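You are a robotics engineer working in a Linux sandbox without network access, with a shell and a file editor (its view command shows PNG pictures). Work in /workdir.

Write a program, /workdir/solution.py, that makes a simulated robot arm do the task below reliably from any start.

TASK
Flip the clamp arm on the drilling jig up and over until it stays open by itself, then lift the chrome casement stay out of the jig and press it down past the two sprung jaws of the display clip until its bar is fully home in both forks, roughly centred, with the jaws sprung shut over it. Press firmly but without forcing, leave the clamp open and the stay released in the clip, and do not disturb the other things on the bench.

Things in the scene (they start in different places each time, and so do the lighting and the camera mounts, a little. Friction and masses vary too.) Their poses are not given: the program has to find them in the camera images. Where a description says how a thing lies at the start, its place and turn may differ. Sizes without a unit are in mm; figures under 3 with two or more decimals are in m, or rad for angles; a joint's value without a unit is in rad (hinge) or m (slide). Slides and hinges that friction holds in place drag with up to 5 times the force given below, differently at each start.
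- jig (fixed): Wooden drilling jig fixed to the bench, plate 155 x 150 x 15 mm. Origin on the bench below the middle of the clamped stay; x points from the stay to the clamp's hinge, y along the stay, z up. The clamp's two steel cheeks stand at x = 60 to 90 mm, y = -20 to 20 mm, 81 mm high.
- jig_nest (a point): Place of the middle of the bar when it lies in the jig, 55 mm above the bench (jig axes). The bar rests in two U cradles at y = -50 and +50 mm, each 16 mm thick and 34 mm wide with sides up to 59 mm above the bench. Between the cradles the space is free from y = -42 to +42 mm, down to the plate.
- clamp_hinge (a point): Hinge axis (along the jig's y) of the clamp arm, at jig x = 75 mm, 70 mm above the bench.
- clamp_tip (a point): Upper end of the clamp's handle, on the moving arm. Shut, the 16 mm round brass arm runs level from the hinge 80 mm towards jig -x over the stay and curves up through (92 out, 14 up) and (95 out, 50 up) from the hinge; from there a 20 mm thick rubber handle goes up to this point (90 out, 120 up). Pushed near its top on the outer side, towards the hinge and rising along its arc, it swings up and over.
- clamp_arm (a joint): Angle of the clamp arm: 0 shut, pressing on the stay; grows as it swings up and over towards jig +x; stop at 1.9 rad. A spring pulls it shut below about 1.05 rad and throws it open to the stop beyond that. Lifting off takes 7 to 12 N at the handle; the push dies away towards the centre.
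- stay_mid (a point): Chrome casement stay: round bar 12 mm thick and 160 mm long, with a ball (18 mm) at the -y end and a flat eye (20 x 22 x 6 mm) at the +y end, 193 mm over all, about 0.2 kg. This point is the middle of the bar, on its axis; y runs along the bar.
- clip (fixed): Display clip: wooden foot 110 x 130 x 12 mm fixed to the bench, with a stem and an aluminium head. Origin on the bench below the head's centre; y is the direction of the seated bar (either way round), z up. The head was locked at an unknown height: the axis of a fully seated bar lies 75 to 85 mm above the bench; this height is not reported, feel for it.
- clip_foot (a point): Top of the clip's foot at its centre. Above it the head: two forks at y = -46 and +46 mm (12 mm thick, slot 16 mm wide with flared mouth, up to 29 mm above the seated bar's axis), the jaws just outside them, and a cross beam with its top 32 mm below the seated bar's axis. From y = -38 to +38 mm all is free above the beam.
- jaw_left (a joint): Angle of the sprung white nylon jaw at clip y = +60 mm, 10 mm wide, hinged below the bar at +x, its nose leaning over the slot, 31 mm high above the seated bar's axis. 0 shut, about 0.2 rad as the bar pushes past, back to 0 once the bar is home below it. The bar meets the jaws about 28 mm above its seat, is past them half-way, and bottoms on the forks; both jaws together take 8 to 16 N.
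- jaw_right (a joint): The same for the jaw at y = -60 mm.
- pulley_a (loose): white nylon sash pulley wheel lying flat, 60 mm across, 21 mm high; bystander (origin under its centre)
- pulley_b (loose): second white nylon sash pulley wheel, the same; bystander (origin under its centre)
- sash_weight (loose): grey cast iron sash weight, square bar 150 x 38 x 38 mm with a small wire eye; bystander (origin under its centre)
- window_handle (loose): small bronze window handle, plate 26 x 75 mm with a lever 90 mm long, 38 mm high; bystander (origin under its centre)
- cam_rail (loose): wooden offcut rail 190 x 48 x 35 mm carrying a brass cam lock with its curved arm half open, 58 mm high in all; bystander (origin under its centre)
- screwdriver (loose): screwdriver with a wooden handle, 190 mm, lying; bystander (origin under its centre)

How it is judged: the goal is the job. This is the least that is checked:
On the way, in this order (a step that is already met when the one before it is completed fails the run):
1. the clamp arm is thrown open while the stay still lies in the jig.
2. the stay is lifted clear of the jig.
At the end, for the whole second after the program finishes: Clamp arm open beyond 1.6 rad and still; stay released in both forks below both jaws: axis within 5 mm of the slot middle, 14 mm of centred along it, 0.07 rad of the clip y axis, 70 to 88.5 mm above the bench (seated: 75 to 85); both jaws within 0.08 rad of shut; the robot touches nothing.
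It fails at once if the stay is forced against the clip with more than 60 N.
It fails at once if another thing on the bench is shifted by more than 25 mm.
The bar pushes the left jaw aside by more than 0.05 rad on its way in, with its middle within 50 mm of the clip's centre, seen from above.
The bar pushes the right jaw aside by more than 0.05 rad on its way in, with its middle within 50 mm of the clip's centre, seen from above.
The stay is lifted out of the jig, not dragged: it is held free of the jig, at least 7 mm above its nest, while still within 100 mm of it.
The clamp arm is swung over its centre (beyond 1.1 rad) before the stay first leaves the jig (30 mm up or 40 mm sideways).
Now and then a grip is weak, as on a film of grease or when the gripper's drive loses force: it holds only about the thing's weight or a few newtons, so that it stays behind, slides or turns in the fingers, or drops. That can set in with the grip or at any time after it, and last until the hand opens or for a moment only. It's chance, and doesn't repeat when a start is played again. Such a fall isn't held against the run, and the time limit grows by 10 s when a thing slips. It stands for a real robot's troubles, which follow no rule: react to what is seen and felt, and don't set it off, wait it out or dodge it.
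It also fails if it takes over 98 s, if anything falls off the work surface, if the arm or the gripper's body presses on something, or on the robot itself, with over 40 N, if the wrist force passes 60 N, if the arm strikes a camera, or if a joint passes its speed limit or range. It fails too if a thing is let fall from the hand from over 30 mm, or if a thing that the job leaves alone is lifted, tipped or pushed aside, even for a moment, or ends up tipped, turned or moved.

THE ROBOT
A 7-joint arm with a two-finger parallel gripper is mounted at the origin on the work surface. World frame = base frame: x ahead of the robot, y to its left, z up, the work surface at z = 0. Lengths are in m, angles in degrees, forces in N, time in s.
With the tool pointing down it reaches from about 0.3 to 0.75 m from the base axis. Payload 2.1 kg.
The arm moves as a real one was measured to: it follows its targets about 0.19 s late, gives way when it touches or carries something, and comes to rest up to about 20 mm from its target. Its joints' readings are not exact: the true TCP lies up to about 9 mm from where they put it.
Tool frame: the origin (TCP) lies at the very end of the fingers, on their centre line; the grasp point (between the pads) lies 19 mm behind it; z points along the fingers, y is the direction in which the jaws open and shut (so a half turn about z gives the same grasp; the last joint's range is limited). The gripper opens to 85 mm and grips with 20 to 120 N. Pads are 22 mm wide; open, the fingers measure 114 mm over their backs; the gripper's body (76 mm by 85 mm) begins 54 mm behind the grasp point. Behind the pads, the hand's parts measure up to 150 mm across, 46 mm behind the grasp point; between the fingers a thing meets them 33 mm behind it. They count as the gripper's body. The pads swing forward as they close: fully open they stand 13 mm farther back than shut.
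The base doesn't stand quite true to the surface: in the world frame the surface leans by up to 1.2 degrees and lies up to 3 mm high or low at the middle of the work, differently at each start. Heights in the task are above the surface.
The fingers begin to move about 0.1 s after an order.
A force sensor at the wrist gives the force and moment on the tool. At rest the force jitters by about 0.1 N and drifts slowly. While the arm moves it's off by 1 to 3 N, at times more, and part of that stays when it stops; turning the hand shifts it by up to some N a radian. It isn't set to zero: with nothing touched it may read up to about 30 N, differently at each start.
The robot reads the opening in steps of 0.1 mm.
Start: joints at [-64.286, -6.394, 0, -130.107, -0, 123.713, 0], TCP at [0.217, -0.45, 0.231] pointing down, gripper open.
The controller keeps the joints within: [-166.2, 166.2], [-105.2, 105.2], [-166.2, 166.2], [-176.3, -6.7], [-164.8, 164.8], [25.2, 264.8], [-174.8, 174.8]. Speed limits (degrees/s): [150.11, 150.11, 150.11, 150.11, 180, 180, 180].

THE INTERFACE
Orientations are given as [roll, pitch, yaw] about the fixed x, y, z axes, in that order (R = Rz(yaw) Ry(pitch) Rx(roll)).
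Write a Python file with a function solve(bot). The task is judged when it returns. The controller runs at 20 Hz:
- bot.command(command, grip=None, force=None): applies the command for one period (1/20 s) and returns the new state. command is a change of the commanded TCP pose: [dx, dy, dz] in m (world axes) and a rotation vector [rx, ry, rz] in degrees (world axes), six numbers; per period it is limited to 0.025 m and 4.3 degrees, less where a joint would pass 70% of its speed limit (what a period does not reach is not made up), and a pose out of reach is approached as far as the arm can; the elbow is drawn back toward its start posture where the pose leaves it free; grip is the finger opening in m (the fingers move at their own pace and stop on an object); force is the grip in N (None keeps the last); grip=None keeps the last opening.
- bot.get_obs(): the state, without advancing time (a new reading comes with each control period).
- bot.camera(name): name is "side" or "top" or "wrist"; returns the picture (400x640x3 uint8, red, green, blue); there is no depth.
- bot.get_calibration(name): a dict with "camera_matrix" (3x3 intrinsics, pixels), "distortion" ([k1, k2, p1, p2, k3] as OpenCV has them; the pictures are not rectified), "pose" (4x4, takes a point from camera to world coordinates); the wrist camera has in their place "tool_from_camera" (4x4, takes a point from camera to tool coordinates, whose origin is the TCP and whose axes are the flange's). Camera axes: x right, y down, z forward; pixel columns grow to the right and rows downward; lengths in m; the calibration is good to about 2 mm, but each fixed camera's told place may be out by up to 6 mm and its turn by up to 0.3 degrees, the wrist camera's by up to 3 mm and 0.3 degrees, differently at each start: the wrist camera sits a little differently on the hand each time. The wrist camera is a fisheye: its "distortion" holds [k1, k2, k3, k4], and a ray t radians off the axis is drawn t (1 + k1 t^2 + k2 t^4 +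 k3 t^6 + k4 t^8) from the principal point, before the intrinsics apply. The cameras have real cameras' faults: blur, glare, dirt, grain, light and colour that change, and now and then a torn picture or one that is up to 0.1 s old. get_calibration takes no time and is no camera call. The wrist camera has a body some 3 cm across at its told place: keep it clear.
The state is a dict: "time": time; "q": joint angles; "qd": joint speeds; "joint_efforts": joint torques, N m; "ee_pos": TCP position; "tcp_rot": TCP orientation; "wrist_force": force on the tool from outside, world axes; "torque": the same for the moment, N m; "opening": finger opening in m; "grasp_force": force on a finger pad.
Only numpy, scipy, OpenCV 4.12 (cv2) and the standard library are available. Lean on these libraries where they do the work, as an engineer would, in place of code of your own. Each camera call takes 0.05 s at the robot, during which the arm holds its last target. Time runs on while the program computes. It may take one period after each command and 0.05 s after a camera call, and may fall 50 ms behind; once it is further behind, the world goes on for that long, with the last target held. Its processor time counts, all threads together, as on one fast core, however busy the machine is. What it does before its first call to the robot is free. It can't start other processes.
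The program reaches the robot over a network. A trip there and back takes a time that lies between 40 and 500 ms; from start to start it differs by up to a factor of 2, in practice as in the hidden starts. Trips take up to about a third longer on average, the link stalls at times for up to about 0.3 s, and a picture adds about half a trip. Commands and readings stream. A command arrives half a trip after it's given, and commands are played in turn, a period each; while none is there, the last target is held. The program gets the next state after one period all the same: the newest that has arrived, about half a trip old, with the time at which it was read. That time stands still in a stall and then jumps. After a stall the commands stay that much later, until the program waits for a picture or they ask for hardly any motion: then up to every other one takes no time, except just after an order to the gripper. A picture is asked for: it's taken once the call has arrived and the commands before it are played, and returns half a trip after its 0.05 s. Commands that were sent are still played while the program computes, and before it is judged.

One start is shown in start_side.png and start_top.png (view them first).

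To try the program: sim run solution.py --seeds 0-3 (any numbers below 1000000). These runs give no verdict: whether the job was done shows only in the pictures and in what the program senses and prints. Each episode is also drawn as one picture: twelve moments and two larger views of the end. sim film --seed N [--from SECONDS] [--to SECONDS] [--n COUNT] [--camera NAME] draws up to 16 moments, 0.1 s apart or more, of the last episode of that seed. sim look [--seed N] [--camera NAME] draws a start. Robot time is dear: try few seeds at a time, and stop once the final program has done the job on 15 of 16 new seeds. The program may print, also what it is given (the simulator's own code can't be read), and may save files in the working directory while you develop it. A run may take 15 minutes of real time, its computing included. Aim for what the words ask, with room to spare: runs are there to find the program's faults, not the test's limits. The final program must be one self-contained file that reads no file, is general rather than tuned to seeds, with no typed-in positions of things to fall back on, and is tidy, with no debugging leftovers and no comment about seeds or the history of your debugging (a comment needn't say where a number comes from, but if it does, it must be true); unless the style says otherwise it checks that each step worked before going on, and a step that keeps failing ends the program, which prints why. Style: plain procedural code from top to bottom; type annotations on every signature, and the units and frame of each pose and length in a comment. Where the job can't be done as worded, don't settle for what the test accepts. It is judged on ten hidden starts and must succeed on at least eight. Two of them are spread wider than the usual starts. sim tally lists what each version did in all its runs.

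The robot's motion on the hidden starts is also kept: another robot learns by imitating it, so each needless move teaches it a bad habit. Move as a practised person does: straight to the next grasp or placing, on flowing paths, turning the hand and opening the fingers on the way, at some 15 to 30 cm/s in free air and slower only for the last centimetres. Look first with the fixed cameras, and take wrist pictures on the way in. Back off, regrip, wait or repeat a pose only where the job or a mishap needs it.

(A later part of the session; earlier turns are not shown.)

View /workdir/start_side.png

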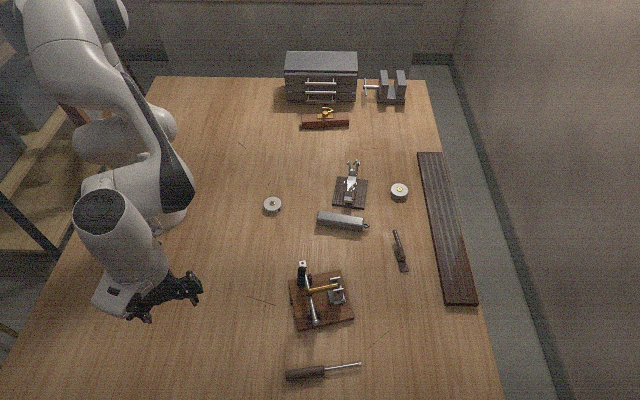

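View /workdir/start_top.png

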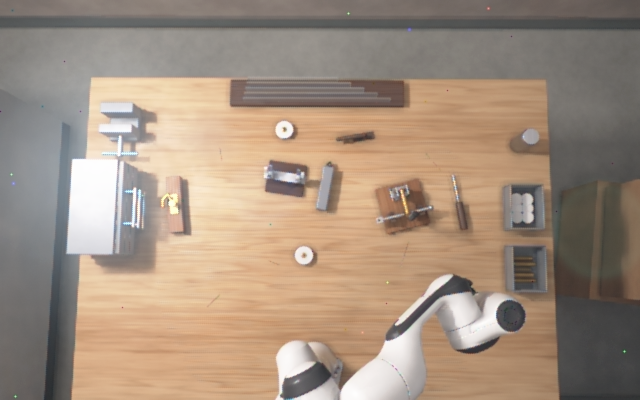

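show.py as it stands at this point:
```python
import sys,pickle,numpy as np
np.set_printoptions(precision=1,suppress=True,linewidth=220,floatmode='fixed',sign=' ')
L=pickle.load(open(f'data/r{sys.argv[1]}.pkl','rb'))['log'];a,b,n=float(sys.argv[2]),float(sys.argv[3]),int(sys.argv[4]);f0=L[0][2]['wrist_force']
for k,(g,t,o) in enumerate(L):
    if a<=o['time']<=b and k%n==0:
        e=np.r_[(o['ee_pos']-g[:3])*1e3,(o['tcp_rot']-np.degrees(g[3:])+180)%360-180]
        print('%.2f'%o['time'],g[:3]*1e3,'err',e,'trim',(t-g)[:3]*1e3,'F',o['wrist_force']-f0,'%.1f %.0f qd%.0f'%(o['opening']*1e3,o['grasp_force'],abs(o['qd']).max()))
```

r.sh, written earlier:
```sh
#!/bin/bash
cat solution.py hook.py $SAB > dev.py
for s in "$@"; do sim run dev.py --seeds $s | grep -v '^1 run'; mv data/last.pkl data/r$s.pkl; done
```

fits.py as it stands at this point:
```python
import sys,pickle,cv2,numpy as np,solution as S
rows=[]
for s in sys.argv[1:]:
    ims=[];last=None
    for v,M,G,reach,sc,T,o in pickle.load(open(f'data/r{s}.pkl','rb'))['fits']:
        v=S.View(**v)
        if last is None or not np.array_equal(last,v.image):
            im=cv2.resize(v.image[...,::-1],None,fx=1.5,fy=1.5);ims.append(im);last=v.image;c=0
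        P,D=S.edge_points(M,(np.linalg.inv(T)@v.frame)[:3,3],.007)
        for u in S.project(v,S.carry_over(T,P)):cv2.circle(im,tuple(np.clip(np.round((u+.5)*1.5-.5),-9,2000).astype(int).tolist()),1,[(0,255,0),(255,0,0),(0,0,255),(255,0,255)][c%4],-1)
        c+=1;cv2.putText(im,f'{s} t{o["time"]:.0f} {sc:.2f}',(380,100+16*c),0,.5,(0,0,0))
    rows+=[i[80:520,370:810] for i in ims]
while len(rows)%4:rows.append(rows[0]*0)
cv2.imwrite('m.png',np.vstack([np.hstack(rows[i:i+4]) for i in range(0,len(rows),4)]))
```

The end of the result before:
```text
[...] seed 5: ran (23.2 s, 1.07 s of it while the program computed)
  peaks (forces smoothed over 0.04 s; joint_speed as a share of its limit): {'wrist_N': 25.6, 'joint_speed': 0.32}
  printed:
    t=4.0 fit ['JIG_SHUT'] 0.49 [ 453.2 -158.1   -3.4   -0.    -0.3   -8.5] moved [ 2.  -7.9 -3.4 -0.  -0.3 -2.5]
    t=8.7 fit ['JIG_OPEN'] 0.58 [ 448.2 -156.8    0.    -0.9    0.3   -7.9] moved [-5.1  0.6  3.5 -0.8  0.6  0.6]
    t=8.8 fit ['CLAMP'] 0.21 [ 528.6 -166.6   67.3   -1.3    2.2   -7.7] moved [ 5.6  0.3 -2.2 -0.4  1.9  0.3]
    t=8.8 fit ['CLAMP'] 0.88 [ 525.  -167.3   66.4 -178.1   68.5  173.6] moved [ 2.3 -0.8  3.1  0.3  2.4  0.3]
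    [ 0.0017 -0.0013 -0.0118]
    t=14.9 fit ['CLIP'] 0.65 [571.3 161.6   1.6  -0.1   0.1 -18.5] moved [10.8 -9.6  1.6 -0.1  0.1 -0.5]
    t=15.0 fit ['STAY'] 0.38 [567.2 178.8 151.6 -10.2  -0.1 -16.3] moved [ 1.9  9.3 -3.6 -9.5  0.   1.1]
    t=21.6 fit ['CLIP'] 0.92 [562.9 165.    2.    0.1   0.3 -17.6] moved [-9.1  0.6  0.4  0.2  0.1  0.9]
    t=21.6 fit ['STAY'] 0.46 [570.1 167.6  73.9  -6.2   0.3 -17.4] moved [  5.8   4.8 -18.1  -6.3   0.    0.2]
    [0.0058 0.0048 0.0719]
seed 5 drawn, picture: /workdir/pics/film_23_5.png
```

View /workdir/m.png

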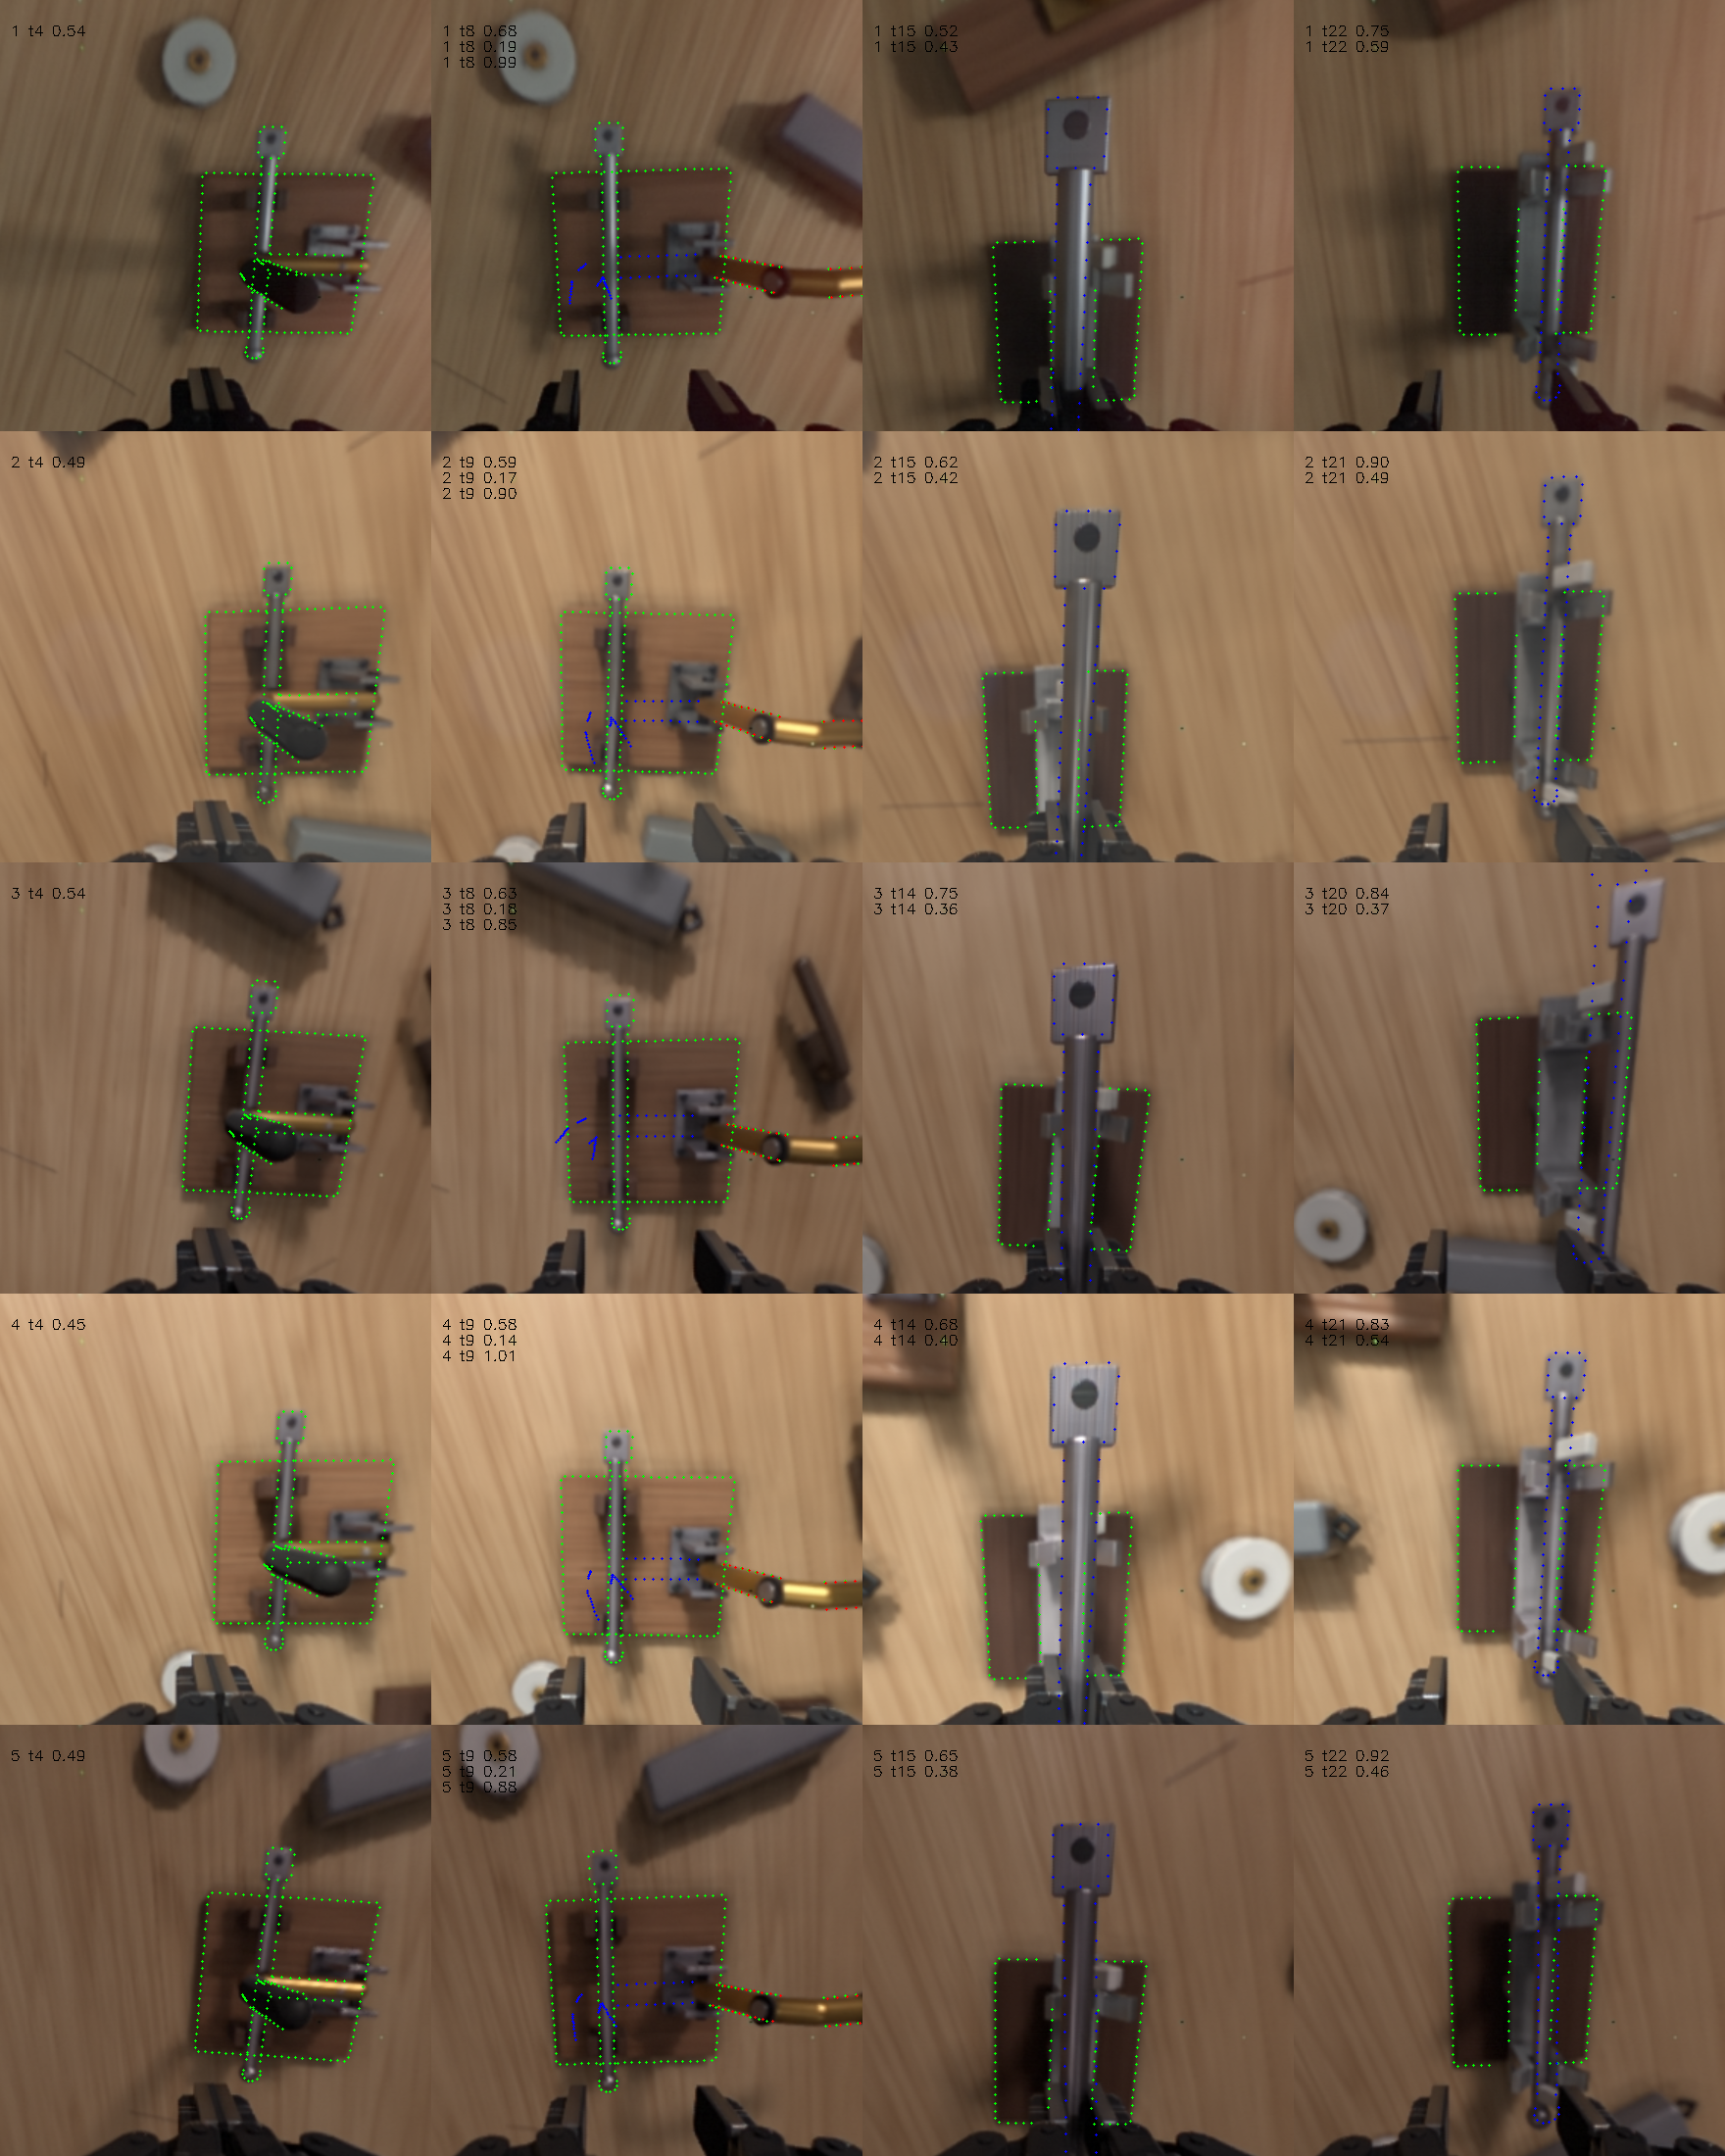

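```bash
cd /workdir; python3 show.py 3 9.5 22 2; sim film --seed 3 --from 14.5 --to 20 --n 12 --camera wrist
```

```text
9.50 [ 572.1 -244.1   41.5] err [-2.5  1.7 61.6 -0.0 -0.1  0.3] trim [-0.9  4.5  2.3] F [ 0.3 -0.8 -0.1] 45.0 0 qd24
9.60 [ 572.1 -244.1   37.4] err [-3.4  2.7 48.0  0.0  0.0  0.3] trim [-0.6  4.3  2.4] F [-0.1 -0.3 -0.2] 45.0 0 qd19
9.69 [ 572.1 -244.1   35.6] err [-3.6  3.1 36.4  0.1  0.1  0.3] trim [-0.2  3.9  2.2] F [-0.1 -0.7 -0.1] 45.0 0 qd15
9.76 [ 572.1 -244.1   35.1] err [-3.6  3.4 28.4  0.1  0.1  0.3] trim [ 0.3  3.5  2.2] F [ 0.0 -0.0 -0.1] 45.0 0 qd13
9.88 [ 572.1 -244.1   35.1] err [-3.5  3.7 15.9  0.1  0.2  0.3] trim [ 0.7  3.1  2.0] F [ 0.3 -0.5 -0.3] 45.0 0 qd9
9.99 [ 572.1 -244.1   35.1] err [-3.7  4.0  8.7  0.1  0.3  0.3] trim [ 1.1  2.7  2.1] F [-0.0 -0.3 -1.1] 45.0 0 qd6
10.09 [ 572.1 -244.1   35.1] err [-3.8  4.1  4.7  0.1  0.3  0.3] trim [ 1.6  2.2  2.1] F [ 0.1 -0.1 -0.6] 45.0 0 qd3
10.18 [ 572.1 -244.1   35.1] err [-3.9  3.9  2.7  0.1  0.3  0.3] trim [ 2.0  1.7  2.1] F [ 0.0 -0.3 -0.4] 45.0 0 qd1
10.26 [ 572.1 -244.1   35.1] err [-4.1  3.7  2.0  0.1  0.3  0.2] trim [ 2.3  1.5  2.1] F [ 0.0 -0.7 -0.3] 45.0 0 qd0
10.38 [ 572.1 -244.1   35.1] err [-4.2  3.3  2.0  0.1  0.3  0.2] trim [ 2.3  1.5  2.1] F [-0.2 -0.4 -0.3] 45.0 0 qd0
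10.49 [ 572.1 -244.1   35.1] err [-4.3  2.9  2.0  0.1  0.3  0.1] trim [ 2.3  1.5  2.1] F [-0.4 -0.4 -0.1] 45.0 0 qd0
10.60 [ 572.1 -244.1   35.1] err [-4.4  2.6  2.0  0.1  0.3  0.1] trim [ 2.3  1.5  2.1] F [-0.1 -0.2 -0.3] 45.0 0 qd1
10.68 [ 572.1 -244.1   35.1] err [-4.5  2.3  2.0  0.1  0.2  0.1] trim [ 2.3  1.5  2.1] F [-0.1 -0.3 -0.4] 45.0 0 qd1
10.76 [ 572.1 -244.1   35.1] err [-4.5  2.1  2.0  0.1  0.2  0.1] trim [ 2.3  1.5  2.1] F [-0.0 -0.3 -0.5] 35.5 0 qd1
10.88 [ 572.1 -244.1   35.1] err [-3.5  2.0  2.3  0.2  0.2  0.0] trim [ 2.3  1.5  2.1] F [ 9.3  2.5 -3.0] 16.8 6 qd12
10.98 [ 572.1 -244.1   35.1] err [ 0.4  2.8  3.2  0.7  0.0  0.1] trim [ 2.3  1.3  1.9] F [-0.1 -0.5  1.4] 9.3 78 qd1
11.07 [ 572.1 -244.1   36.3] err [ 0.3  2.7  2.0  0.7  0.0  0.1] trim [ 2.2  1.0  1.6] F [ 0.2  0.6  1.5] 9.3 78 qd0
11.16 [ 572.1 -244.1   40.7] err [ 0.3  2.7 -2.4  0.7  0.0  0.1] trim [ 2.2  0.7  1.6] F [ 0.2  0.6  1.6] 9.3 78 qd0
11.26 [ 572.1 -244.1   51.3] err [  0.3   2.7 -13.0   0.7   0.0   0.1] trim [ 2.1  0.3  1.5] F [ 0.2  0.5  1.6] 9.3 78 qd0
11.38 [ 572.1 -244.1   69.3] err [  0.3   2.7 -31.0   0.7   0.0   0.1] trim [ 2.1  0.0  1.5] F [ 0.1  0.8  1.6] 9.3 78 qd0
11.49 [ 572.1 -244.1   93.3] err [  0.3   2.7 -55.0   0.7   0.0   0.1] trim [ 2.1 -0.3  1.4] F [ 0.1  0.7  1.7] 9.3 78 qd0
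11.57 [ 572.1 -243.9  120.3] err [  0.4   2.5 -81.9   0.7  -0.0   0.1] trim [ 2.0 -0.6  1.4] F [-0.1  0.7  0.2] 9.3 78 qd1
11.68 [ 572.2 -241.8  145.9] err [   0.3   -0.7 -107.2    0.7   -0.1    0.1] trim [ 2.0 -0.9  1.3] F [-0.2  0.0 -2.9] 9.3 78 qd1
11.75 [ 572.6 -233.3  164.6] err [   0.5  -10.4 -124.9    0.8   -0.2    0.5] trim [ 1.9 -1.1  1.2] F [ 0.0 -0.2 -3.9] 9.3 78 qd4
11.82 [ 573.5 -216.0  173.7] err [   0.3  -29.0 -130.5    0.7   -0.2    1.2] trim [ 1.7 -1.0  1.2] F [-0.3 -0.3 -4.8] 9.3 78 qd13
11.98 [ 574.6 -191.6  174.9] err [   1.8  -56.2 -105.1    0.3   -0.1    2.4] trim [ 1.5 -0.9  1.5] F [ 0.4  0.3 -4.8] 9.3 78 qd31
12.09 [ 576.0 -164.1  172.7] err [  2.4 -84.9 -72.9   0.2  -0.2   3.7] trim [ 1.5 -0.9  1.5] F [ 0.6 -0.5 -3.3] 9.3 78 qd35
12.18 [ 577.3 -136.2  170.2] err [   1.9 -111.9  -42.8    0.2   -0.3    5.2] trim [ 1.5 -0.9  1.5] F [-0.3 -1.6 -1.5] 9.3 78 qd31
12.29 [ 578.6 -108.4  167.7] err [   0.9 -132.8  -13.0    0.4   -0.4    6.6] trim [ 1.5 -0.9  1.5] F [-0.9 -1.4 -0.3] 9.3 78 qd22
12.40 [580.0 -80.5 165.1] err [   2.1 -144.9    5.9    0.6   -0.5    7.2] trim [ 0.6 -0.7  1.6] F [-0.0 -1.7 -0.0] 9.3 78 qd28
12.49 [581.3 -52.7 162.6] err [   3.8 -150.8   11.9    0.6   -0.4    7.6] trim [ 0.6 -0.7  1.6] F [ 0.8 -1.5 -1.1] 9.3 78 qd36
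12.60 [582.7 -24.8 160.1] err [   3.5 -146.5   10.4   -0.1    0.0    7.8] trim [ 0.6 -0.7  1.6] F [ 0.1 -0.5 -2.1] 9.3 78 qd39
12.69 [ 584.0    3.1  157.5] err [   1.8 -146.3    7.4   -0.8    0.4    8.0] trim [ 0.6 -0.7  1.6] F [ 0.1  0.5 -2.4] 9.3 78 qd40
12.76 [ 585.3   30.7  155.0] err [   0.6 -154.2    6.5   -1.1    0.5    8.5] trim [ 0.6 -0.7  1.6] F [ 0.3 -0.5 -3.2] 9.3 78 qd41
12.88 [ 586.5   55.8  152.7] err [  -0.0 -145.4    4.3   -1.4    0.6    8.1] trim [ 0.6 -0.7  1.6] F [ 0.2 -0.3 -2.9] 9.3 78 qd41
12.97 [ 587.4   74.0  151.1] err [  -0.5 -137.5    3.7   -1.4    0.7    7.7] trim [ 0.6 -0.7  1.6] F [ 1.3 -0.1 -2.6] 9.3 78 qd41
13.07 [ 587.9   83.3  150.2] err [  -0.6 -118.3    2.8   -1.5    0.8    6.7] trim [ 0.6 -0.7  1.6] F [ 0.2 -0.5 -2.5] 9.3 78 qd41
13.16 [ 588.0   85.9  150.0] err [ -0.6 -94.9   1.5  -1.5   0.8   5.5] trim [ 0.6 -0.7  1.6] F [ 0.2 -0.1 -3.0] 9.3 78 qd42
13.26 [ 588.0   86.0  150.0] err [ -1.2 -67.3   0.6  -1.5   0.7   4.2] trim [ 0.6 -0.7  1.6] F [-0.8 -0.9 -3.5] 9.3 78 qd42
13.36 [ 588.0   86.0  150.0] err [ -2.4 -40.8   0.4  -1.4   0.6   3.0] trim [ 0.6 -0.7  1.6] F [ 0.4  0.2 -1.5] 9.3 78 qd37
14.22 [ 588.0   86.0  149.9] err [-5.7 -2.4 -2.7 -1.3  0.3  0.7] trim [ 0.9 -0.7  1.7] F [ 0.2 -0.2 -2.6] 9.3 78 qd0
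14.29 [ 588.2   85.8  148.5] err [-5.9 -2.2 -1.3 -1.3  0.3  0.7] trim [ 1.6 -0.8  2.1] F [ 0.1 -0.1 -2.7] 9.3 78 qd0
14.39 [ 588.9   85.3  143.6] err [-6.6 -1.7  3.6 -1.3  0.3  1.0] trim [ 2.3 -0.8  2.5] F [-0.1 -0.1 -2.6] 9.3 78 qd0
14.50 [ 590.1   84.4  134.8] err [-7.7 -0.7 12.5 -1.3  0.3  1.4] trim [ 2.9 -0.8  2.8] F [ 0.1 -0.1 -2.7] 9.3 78 qd0
14.61 [ 591.2   83.5  124.3] err [-8.7  0.2 23.0 -1.3  0.3  1.9] trim [ 3.6 -0.9  3.2] F [-0.0 -0.1 -2.7] 9.3 78 qd1
14.72 [ 591.8   83.0  115.1] err [-8.6  0.6 32.2 -1.2  0.3  2.1] trim [ 4.2 -0.9  3.5] F [-0.4  0.0 -2.4] 9.3 78 qd2
14.82 [ 592.0   82.8  108.5] err [-7.6  0.5 37.7 -1.0  0.3  2.1] trim [ 4.8 -0.8  3.8] F [-0.1 -0.3 -2.1] 9.3 78 qd5
14.88 [ 592.0   82.8  104.5] err [-6.7  0.3 40.4 -0.9  0.3  1.9] trim [ 5.2 -0.5  3.9] F [-0.2 -0.3 -1.9] 9.3 78 qd7
14.93 [ 592.0   82.8  102.6] err [-5.4  0.1 39.7 -0.7  0.4  1.7] trim [ 5.6 -0.2  4.1] F [-0.4 -0.4 -1.8] 9.3 78 qd9
14.93 [ 592.0   82.8  102.1] err [-5.4  0.1 40.2 -0.7  0.4  1.7] trim [ 5.9  0.1  4.3] F [-0.4 -0.4 -1.8] 9.3 78 qd9
15.22 [ 592.0   82.8   98.6] err [ 0.1 -1.9 16.7 -0.4  0.3  0.6] trim [ 6.0  0.2  4.3] F [-0.3 -0.4 -3.0] 9.3 78 qd11
15.32 [ 592.0   82.8   91.6] err [ 0.4 -1.8 16.1 -0.5  0.3  0.5] trim [ 6.0  0.2  4.3] F [ 0.1 -0.3 -3.4] 9.3 78 qd6
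15.43 [ 592.0   82.8   84.6] err [ 0.4 -1.6 19.9 -0.6  0.3  0.4] trim [ 6.0  0.2  4.3] F [ 0.2 -0.3 -3.0] 9.3 78 qd2
15.52 [ 592.0   82.8   77.6] err [ 0.9 -1.4 26.1 -0.4  0.2  0.4] trim [ 6.0  0.2  4.3] F [ 0.4 -0.3 -2.8] 9.3 78 qd2
15.62 [ 592.0   82.8   75.6] err [ 1.6 -1.2 27.8 -0.3  0.2  0.3] trim [ 6.0  0.2  4.3] F [ 0.4 -0.2 -2.4] 9.3 78 qd3
15.72 [ 592.0   82.8   75.3] err [ 2.0 -0.8 27.9 -0.2  0.2  0.2] trim [ 6.0  0.2  4.3] F [ 0.3 -0.4 -2.6] 9.3 78 qd3
15.76 [ 592.0   82.8   75.0] err [ 2.1 -0.6 28.0 -0.1  0.1  0.2] trim [ 6.0  0.2  4.3] F [ 0.4 -0.3 -2.4] 9.3 78 qd3
15.85 [ 592.0   82.8   74.6] err [ 2.6 -0.3 26.9 -0.0  0.1  0.2] trim [ 6.0  0.2  4.3] F [ 0.0 -0.2 -2.3] 9.3 78 qd5
16.00 [ 592.0   82.8   71.7] err [  5.0   0.0  27.8   0.5   0.3   0.2] trim [ 6.0  0.2  4.3] F [ 0.9 -0.7  3.6] 9.3 79 qd8
16.13 [ 592.0   82.8   70.7] err [ 9.9 -0.7 26.2  1.4  0.5  0.1] trim [ 6.0  0.2  4.3] F [-7.2  0.1 24.3] 9.3 81 qd1
16.22 [ 592.0   82.8   69.0] err [ 9.9 -0.6 28.0  1.4  0.5  0.1] trim [ 6.0  0.2  4.3] F [-4.6 -1.3 13.4] 9.3 80 qd1
16.33 [ 592.0   82.8   69.0] err [ 9.9 -0.7 28.0  1.4  0.5  0.1] trim [ 6.0  0.2  4.3] F [-4.6 -1.4 13.7] 9.3 80 qd1
16.42 [ 592.0   82.8   69.0] err [ 9.9 -0.7 28.0  1.4  0.4  0.1] trim [ 6.0  0.2  4.3] F [-4.8 -1.3 13.8] 9.3 80 qd1
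16.52 [ 592.0   82.8   68.5] err [ 9.9 -0.6 28.4  1.4  0.4  0.2] trim [ 6.0  0.2  4.3] F [-5.0 -1.3 14.4] 9.3 80 qd1
16.61 [ 592.0   82.8   67.5] err [ 9.9 -0.7 29.5  1.4  0.3  0.2] trim [ 6.0  0.2  4.3] F [-5.1 -1.1 15.2] 9.3 80 qd1
16.73 [ 592.0   82.8   66.5] err [ 9.9 -0.7 30.5  1.4  0.3  0.2] trim [ 6.0  0.2  4.3] F [-5.4 -1.2 16.3] 9.3 80 qd1
16.82 [ 592.0   82.8   65.5] err [ 9.9 -0.7 31.5  1.5  0.2  0.2] trim [ 6.0  0.2  4.3] F [-5.5 -1.2 16.7] 9.3 80 qd1
16.93 [ 592.0   82.8   64.5] err [ 9.9 -0.8 32.5  1.5  0.2  0.2] trim [ 6.0  0.2  4.3] F [-5.6 -1.0 16.7] 9.3 80 qd1
17.02 [ 592.0   82.8   63.4] err [ 9.9 -0.8 33.5  1.5  0.2  0.2] trim [ 6.0  0.2  4.3] F [-5.5 -1.1 16.8] 9.3 80 qd1
17.12 [ 592.0   82.8   62.4] err [ 9.9 -0.8 34.5  1.5  0.2  0.2] trim [ 6.0  0.2  4.3] F [-5.7 -1.2 17.5] 9.3 80 qd1
17.20 [ 592.0   82.8   61.4] err [ 9.9 -0.8 35.5  1.5  0.1  0.2] trim [ 6.0  0.2  4.3] F [-5.7 -0.8 17.9] 9.3 80 qd1
17.28 [ 592.0   82.8   60.4] err [ 9.9 -0.8 36.5  1.5  0.1  0.3] trim [ 6.0  0.2  4.3] F [-5.9 -1.0 18.1] 9.3 80 qd1
17.43 [ 592.0   82.8   59.4] err [ 9.9 -0.8 37.5  1.5  0.1  0.3] trim [ 6.0  0.2  4.3] F [-6.2 -0.9 19.1] 9.3 80 qd1
17.50 [ 592.0   82.8   59.9] err [ 9.8 -0.8 37.0  1.5  0.0  0.3] trim [ 6.0  0.2  4.3] F [-6.2 -0.8 19.3] 9.3 80 qd1
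17.62 [ 592.0   82.8   62.9] err [ 9.9 -0.8 34.0  1.5  0.0  0.3] trim [ 6.0  0.2  4.3] F [-6.3 -0.8 19.8] 9.3 80 qd1
17.72 [ 592.0   82.8   70.3] err [ 9.8 -0.8 26.6  1.6 -0.0  0.3] trim [ 6.0  0.2  4.3] F [-6.5 -0.7 20.3] 9.3 80 qd1
17.75 [ 592.0   82.8   81.2] err [ 9.9 -0.8 15.7  1.6 -0.0  0.3] trim [ 6.0  0.2  4.3] F [-6.4 -0.8 20.4] 9.3 80 qd1
17.92 [ 592.0   82.8   91.2] err [ 9.8 -0.8  5.7  1.6 -0.1  0.3] trim [ 6.0  0.2  4.3] F [-6.4 -0.6 21.1] 9.3 81 qd1
18.02 [ 592.0   82.8   96.9] err [ 9.8 -0.9 -0.1  1.6 -0.1  0.3] trim [ 6.0  0.2  4.3] F [-6.5 -0.8 21.4] 9.3 81 qd1
18.12 [ 592.0   82.8   98.7] err [ 9.8 -0.9 -1.9  1.6 -0.1  0.3] trim [ 6.0  0.2  4.3] F [-6.4 -0.6 20.8] 9.3 81 qd1
18.20 [ 592.0   82.8   98.9] err [ 9.9 -0.9 -2.0  1.6 -0.1  0.3] trim [ 6.0  0.2  4.3] F [-5.7 -0.6 18.9] 9.3 80 qd1
18.32 [ 592.0   82.8   98.9] err [ 9.9 -0.9 -1.8  1.6 -0.1  0.4] trim [ 6.0  0.2  4.3] F [-4.2 -0.4 12.9] 9.3 80 qd1
18.43 [ 592.0   82.8   99.0] err [10.0 -0.8 -1.7  1.7 -0.1  0.4] trim [ 5.4  0.3  4.3] F [-2.8 -0.3  6.9] 9.3 79 qd1
18.52 [ 592.0   82.8  100.9] err [10.1 -0.8 -3.4  1.7 -0.1  0.4] trim [ 4.2  0.4  4.2] F [-2.0 -0.1  3.5] 9.3 79 qd0
18.63 [ 592.0   82.8  107.7] err [ 10.1  -0.8 -10.1   1.7  -0.2   0.4] trim [ 3.0  0.5  4.3] F [-1.7 -0.1  1.6] 9.3 78 qd0
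18.73 [ 591.9   82.8  120.8] err [ 10.3  -0.8 -23.2   1.7  -0.2   0.4] trim [ 1.8  0.6  4.4] F [-1.6  0.0  1.4] 9.3 78 qd0
18.82 [ 589.5   81.6  136.9] err [ 12.7   0.3 -39.2   1.7  -0.2   0.4] trim [ 0.5  0.7  4.4] F [ 0.1 -0.1 -0.4] 12.8 0 qd1
18.93 [ 581.0   77.4  149.5] err [ 21.2   4.0 -51.9   1.7  -0.2   0.3] trim [-0.7  0.8  4.5] F [ 0.2 -0.2 -0.1] 27.5 0 qd1
19.02 [ 565.7   69.8  155.4] err [ 36.6  11.0 -57.8   1.7  -0.2   0.3] trim [-1.9  1.0  4.6] F [ 0.3 -0.4  0.1] 42.5 0 qd0
19.13 [ 549.0   61.6  156.3] err [ 53.4  19.0 -58.5   1.7  -0.3   0.3] trim [-3.1  1.2  4.7] F [ 0.1 -0.2 -0.5] 45.0 0 qd1
19.22 [ 537.7   56.0  155.7] err [ 63.8  24.4 -56.4   1.6  -0.3   0.2] trim [-4.4  1.5  4.8] F [-0.0 -0.3 -0.9] 45.0 0 qd7
19.32 [ 533.4   53.9  155.5] err [ 66.2  26.3 -49.9   1.3  -0.4   0.1] trim [-5.4  1.8  4.8] F [ 0.5 -0.6 -1.6] 45.0 0 qd15
19.43 [ 532.8   53.6  155.4] err [ 64.5  26.0 -36.0   1.0  -0.5  -0.0] trim [-6.3  2.1  4.8] F [ 0.0 -0.4 -0.4] 45.0 0 qd19
19.52 [ 532.8   53.6  155.4] err [ 61.6  24.4 -21.0   0.8  -0.5  -0.3] trim [-6.9  2.5  5.0] F [ 1.1 -0.3 -0.0] 45.0 0 qd21
19.62 [ 532.8   53.6  155.4] err [54.8 20.3 -6.7  0.9 -0.6 -0.7] trim [-7.5  3.0  5.2] F [ 1.3 -0.0  1.0] 45.0 0 qd26
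picture: /workdir/pics/part_0_3.png
```

View /workdir/pics/part_0_3.png

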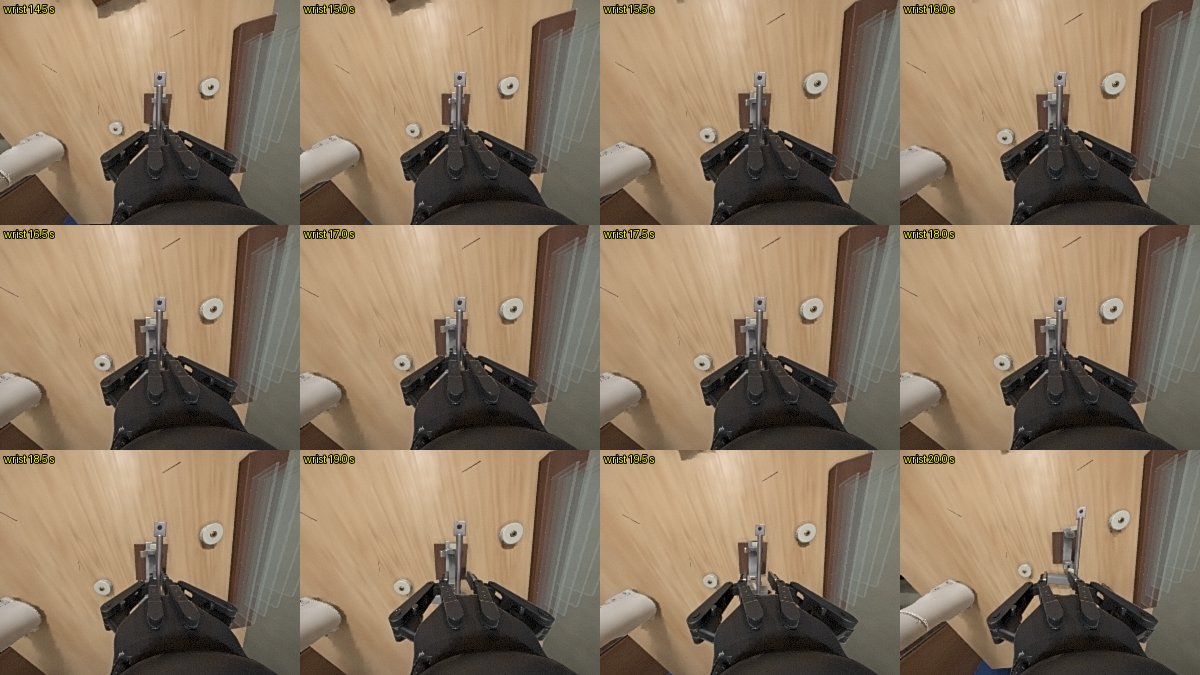

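```bash
cd /workdir; cat > t3.py <<'E'
import pickle,numpy as np,cv2,solution as S
np.set_printoptions(precision=1,suppress=True,linewidth=200)
for s in range(6):
    d=pickle.load(open(f'data/r{s}.pkl','rb'));L=[l[2] for l in d['log']]
    for n,im,o,c in d['pics']:
        if n!='wrist':continue
        b=[l for l in L if l['time']<o['time']][-1];a=[l for l in L if l['time']>o['time']][:2]
        print(s,'%.2f before %.2f'%(o['time'],b['time']-o['time']),(b['ee_pos']-o['ee_pos'])*1e3,'qd',abs(o['qd']).max().round(1),[('%.2f'%(x['time']-o['time']),(x['ee_pos']-o['ee_pos'])*1e3) for x in a[-1:]])
ims=[]
for s in range(1,6):
    F=pickle.load(open(f'data/r{s}.pkl','rb'))['fits']
    v=S.View(**F[1][0]);sc,T=S.fit(v,S.PLATE,F[1][5],[.004,.004,.01,.0,.0,.02])
    X,Y=np.meshgrid(np.arange(-.025,.025,.0002),np.arange(.12,-.11,-.0002))
    im=cv2.remap(v.image,S.project(v,S.carry_over(T,np.dstack([X,Y,0*X+.056]))),None,cv2.INTER_CUBIC)[...,::-1].copy()
    for y in range(-100,120,10):cv2.putText(im,f'-{y}',(0,int((120-y)*5)+4),0,.4,(255,255,255))
    ims.append(im);print(sc,(np.linalg.inv(T)@F[1][5])[:3,3]*1e3)
cv2.imwrite('m.png',np.hstack(ims))
E
python3 t3.py
```

View /workdir/m.png

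```text
0 4.38 before -0.45 [-10.4 -15.5   3.9] qd 7.9 [('0.28', array([-0.1,  0.5, -0. ]))]
0 9.14 before -0.49 [25.3  7.4 -0.7] qd 1.3 [('0.31', array([-0.1,  0.4, -0.1]))]
0 14.86 before -0.45 [-3.5  9.   3.2] qd 3.1 [('0.32', array([ 0. , -0.2,  0.1]))]
0 19.32 before -0.51 [-0.2 -0.   0.3] qd 0.5 [('0.08', array([ 0., -0.,  0.]))]
0 22.65 before -0.57 [20.6 14.  -8.9] qd 0.5 []
1 3.49 before -0.53 [ -9.9 -17.4  -0.6] qd 3.6 [('0.32', array([ 0.1,  0.4, -0.2]))]
1 8.08 before -0.59 [ 39.6   9.3 -13.8] qd 0.4 [('0.41', array([-0.1,  0. , -0.1]))]
1 15.13 before -0.53 [-12.9 -28.3   6.9] qd 3.0 [('0.31', array([0.1, 0.5, 0.3]))]
1 22.02 before -0.52 [ 32.4  18.8 -14.7] qd 0.7 []
2 4.19 before -0.38 [-9.2 -6.6  4.2] qd 8.1 [('0.25', array([-0. ,  0.8,  0.3]))]
2 8.48 before -0.45 [30.   6.6 -4.7] qd 2.0 [('0.42', array([-0.3, -0.1, -0.7]))]
2 14.44 before -0.39 [-2.6 10.8  3.5] qd 4.4 [('0.31', array([1.3, 0.3, 0.7]))]
2 20.83 before -0.43 [ 34.5   5.8 -12.2] qd 1.8 []
3 3.51 before -0.56 [-30.4  -9.5   3.2] qd 2.1 [('0.23', array([ 0.1, -0.1,  0.2]))]
3 7.99 before -0.54 [38.7 -2.1 -7.2] qd 1.3 [('0.38', array([-0.1,  0.1, -0.5]))]
3 13.99 before -0.56 [  2.2 -21.3   3.1] qd 0.6 [('0.28', array([ 0.1, -0.2,  0. ]))]
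3 20.26 before -0.64 [57.1 19.5 -8.2] qd 0.6 []
4 4.27 before -0.47 [-6.6 -4.1  3.1] qd 2.7 [('0.29', array([-0.2,  1.1,  0.1]))]
4 8.57 before -0.37 [14.4  5.6  0.1] qd 2.2 [('0.49', array([-0.2, -0. , -0.5]))]
4 13.87 before -0.38 [-8.3  6.   3.4] qd 1.8 [('0.31', array([0.7, 0.9, 1.1]))]
4 20.90 before -0.37 [16.3 -0.3 -0.3] qd 1.4 []
5 3.92 before -0.65 [-14.7 -27.6  -0.7] qd 1.0 [('0.25', array([ 0.2,  0.5, -0. ]))]
5 8.57 before -0.73 [ 59.5  -4.2 -17.4] qd 0.1 [('0.35', array([-0., -0., -0.]))]
5 14.81 before -0.69 [-25.1 -52.2  10.4] qd 1.1 [('0.31', array([-0.1,  0.7,  0.1]))]
5 21.58 before -0.62 [ 52.3  15.8 -25.9] qd 1.0 []
0.5868938571338357 [-0.6  0.  -1.1]
0.5726180867836885 [-0.3  0.1 -3. ]
0.658880157687532 [-0.2 -0.3 -2.9]
0.4385928499983119 [ 0.2  1.2 -6.7]
0.606473794126604 [ 0.2  0.3 -3.9]
```

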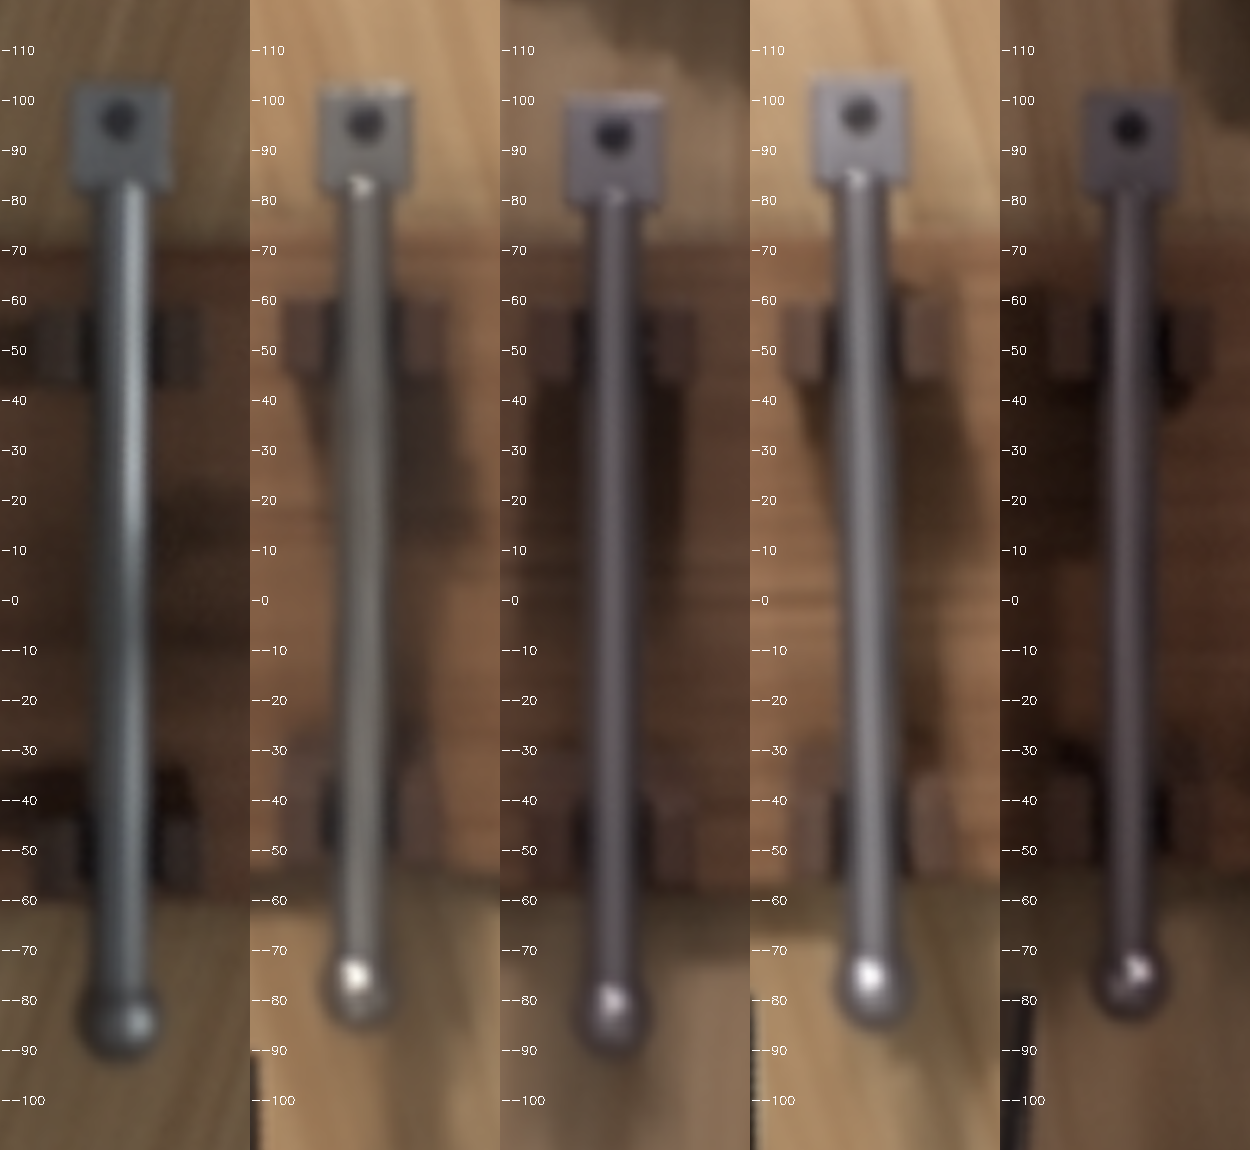

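```bash
cd /workdir; cat > sab_two.py <<'E'
_refine=refine
def refine(arm,outline,guess,name):
    v,T=_refine(arm,outline,guess,name)
    for k in range(2):
        v=wrist_view(arm);s,T=fit(v,outline,guess,FIXTURE_REACH)
    return v,T
E
cp data/r3.pkl data/r1003.pkl; cp data/r5.pkl data/r1005.pkl; SAB=sab_two.py ./r.sh 5 3 | grep -v CLAMP
```

```text
seed 5: ran (28.28 s, 2.01 s of it while the program computed)
  peaks (forces smoothed over 0.04 s; joint_speed as a share of its limit): {'wrist_N': 23.79, 'joint_speed': 0.32}
  printed:
    t=3.9 fit ['JIG_SHUT'] 0.49 [ 453.3 -158.1   -3.7   -0.1   -0.3   -8.5] moved [ 2.2 -7.9 -3.7 -0.1 -0.3 -2.5]
    t=4.7 fit ['JIG_SHUT'] 0.5 [ 452.7 -156.6   -5.7   -0.3   -0.2   -8.3] moved [ 1.3 -6.5 -5.7 -0.3 -0.2 -2.3]
    t=5.5 fit ['JIG_SHUT'] 0.5 [ 452.8 -156.5   -6.2   -0.3   -0.2   -8.1] moved [ 1.5 -6.4 -6.2 -0.3 -0.2 -2.1]
    t=10.1 fit ['JIG_OPEN'] 0.59 [ 448.7 -156.1   -0.8   -0.8    0.2   -8.1] moved [-4.1 -0.2  5.4 -0.5  0.5  0. ]
    t=10.8 fit ['JIG_OPEN'] 0.59 [ 450.5 -156.3   -0.1   -0.8    0.1   -8.3] moved [-2.2 -0.1  6.1 -0.5  0.3 -0.2]
    t=11.4 fit ['JIG_OPEN'] 0.59 [ 450.7 -156.4   -0.9   -0.7    0.1   -8.3] moved [-2.1 -0.2  5.3 -0.5  0.3 -0.2]
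    [ 0.0018 -0.0019 -0.012 ]
    t=17.4 fit ['CLIP'] 0.61 [571.  161.3   1.4  -0.1  -0.  -18.5] moved [10.6 -9.9  1.4 -0.1 -0.  -0.5]
    t=18.1 fit ['CLIP'] 0.66 [569.4 166.   -1.8   0.1  -0.4 -18. ] moved [ 7.7 -6.  -1.8  0.1 -0.4 -0. ]
    t=18.8 fit ['CLIP'] 0.67 [569.5 166.   -2.   -0.1  -0.5 -18. ] moved [ 7.7 -6.  -2.  -0.1 -0.5 -0. ]
    t=18.9 fit ['STAY'] 0.4 [565.9 175.9 150.2  -2.6  -0.9 -17.5] moved [-0.5  5.2 -6.4 -1.9  0.   0.4]
    t=25.3 fit ['CLIP'] 0.91 [563.4 164.4   2.4  -0.1   0.2 -18.1] moved [-5.3 -3.3  4.5  0.   0.6 -0.1]
    t=26.0 fit ['CLIP'] 0.9 [566.9 165.8   4.9   0.2   0.1 -18. ] moved [-2.3 -0.9  6.9  0.3  0.6  0.1]
    t=26.7 fit ['CLIP'] 0.91 [566.9 165.8   5.2   0.1   0.1 -18. ] moved [-2.3 -1.   7.2  0.2  0.6  0. ]
    t=26.8 fit ['STAY'] 0.48 [574.5 170.1  74.9  -1.5   0.1 -18.9] moved [  5.7   6.7 -20.3  -1.7   0.   -0.9]
    [0.0057 0.0067 0.0697]
seed 5 drawn, picture: /workdir/pics/film_24_5.png
seed 3: ran (27.5 s, 1.93 s of it while the program computed)
  peaks (forces smoothed over 0.04 s; joint_speed as a share of its limit): {'wrist_N': 23.46, 'joint_speed': 0.36}
  printed:
    t=3.6 fit ['JIG_SHUT'] 0.55 [ 571.7 -247.9   -0.1   -0.9   -0.3    4. ] moved [-4.9 -5.4 -0.1 -0.9 -0.3 -2. ]
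    t=4.2 fit ['JIG_SHUT'] 0.55 [ 572.5 -244.6    0.5   -1.    -0.4    3.9] moved [-3.8 -2.2  0.5 -1.  -0.4 -2.1]
    t=4.8 fit ['JIG_SHUT'] 0.55 [ 572.4 -244.5    0.5   -1.    -0.4    3.8] moved [-3.8 -2.1  0.5 -1.  -0.4 -2.2]
    t=9.3 fit ['JIG_OPEN'] 0.63 [ 573.3 -244.9   -6.2   -0.9   -0.8    3.8] moved [ 0.7 -0.3 -6.7  0.1 -0.4 -0.1]
    t=9.9 fit ['JIG_OPEN'] 0.63 [ 574.7 -245.7   -2.8   -0.9   -0.9    4. ] moved [ 2.2 -1.3 -3.4  0.2 -0.4  0.1]
    t=10.6 fit ['JIG_OPEN'] 0.63 [ 574.8 -245.7   -2.8   -0.9   -0.9    3.9] moved [ 2.3 -1.3 -3.3  0.1 -0.5  0.1]
    [ 0.0023 -0.0034 -0.0112]
    t=16.5 fit ['CLIP'] 0.74 [592.9  80.2  -4.2   0.1  -0.8 -13.5] moved [ 6.  -4.7 -4.2  0.1 -0.8 -1.5]
    t=17.1 fit ['CLIP'] 0.78 [592.2  85.1  -2.1   0.1  -0.5 -13. ] moved [ 4.3 -0.  -2.1  0.1 -0.5 -1. ]
    t=17.7 fit ['CLIP'] 0.78 [592.2  85.1  -2.1  -0.   -0.4 -13. ] moved [ 4.3  0.  -2.1 -0.  -0.4 -1. ]
    t=17.8 fit ['STAY'] 0.41 [584.3  84.8 149.5   4.3   0.2 -11. ] moved [ -1.9   3.  -10.3   5.2   0.    0.5]
    t=24.8 fit ['CLIP'] 0.91 [590.   86.1  -6.5   0.3  -1.1 -12.9] moved [-2.3  0.5 -4.4  0.4 -0.7  0.1]
    t=25.3 fit ['CLIP'] 0.92 [591.9  86.1  -5.3   0.2  -1.1 -12.9] moved [-0.5  0.9 -3.2  0.2 -0.6  0.1]
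    t=25.9 fit ['CLIP'] 0.92 [591.9  86.2  -5.    0.1  -1.1 -12.9] moved [-0.5  1.  -2.9  0.2 -0.6  0.1]
    t=26.0 fit ['STAY'] 0.52 [596.4  89.9  61.5   2.   -1.1 -13.1] moved [  4.8   4.7 -23.6   1.8   0.   -0.2]
    [0.0048 0.0047 0.0664]
seed 3 drawn, picture: /workdir/pics/film_25_3.png
```

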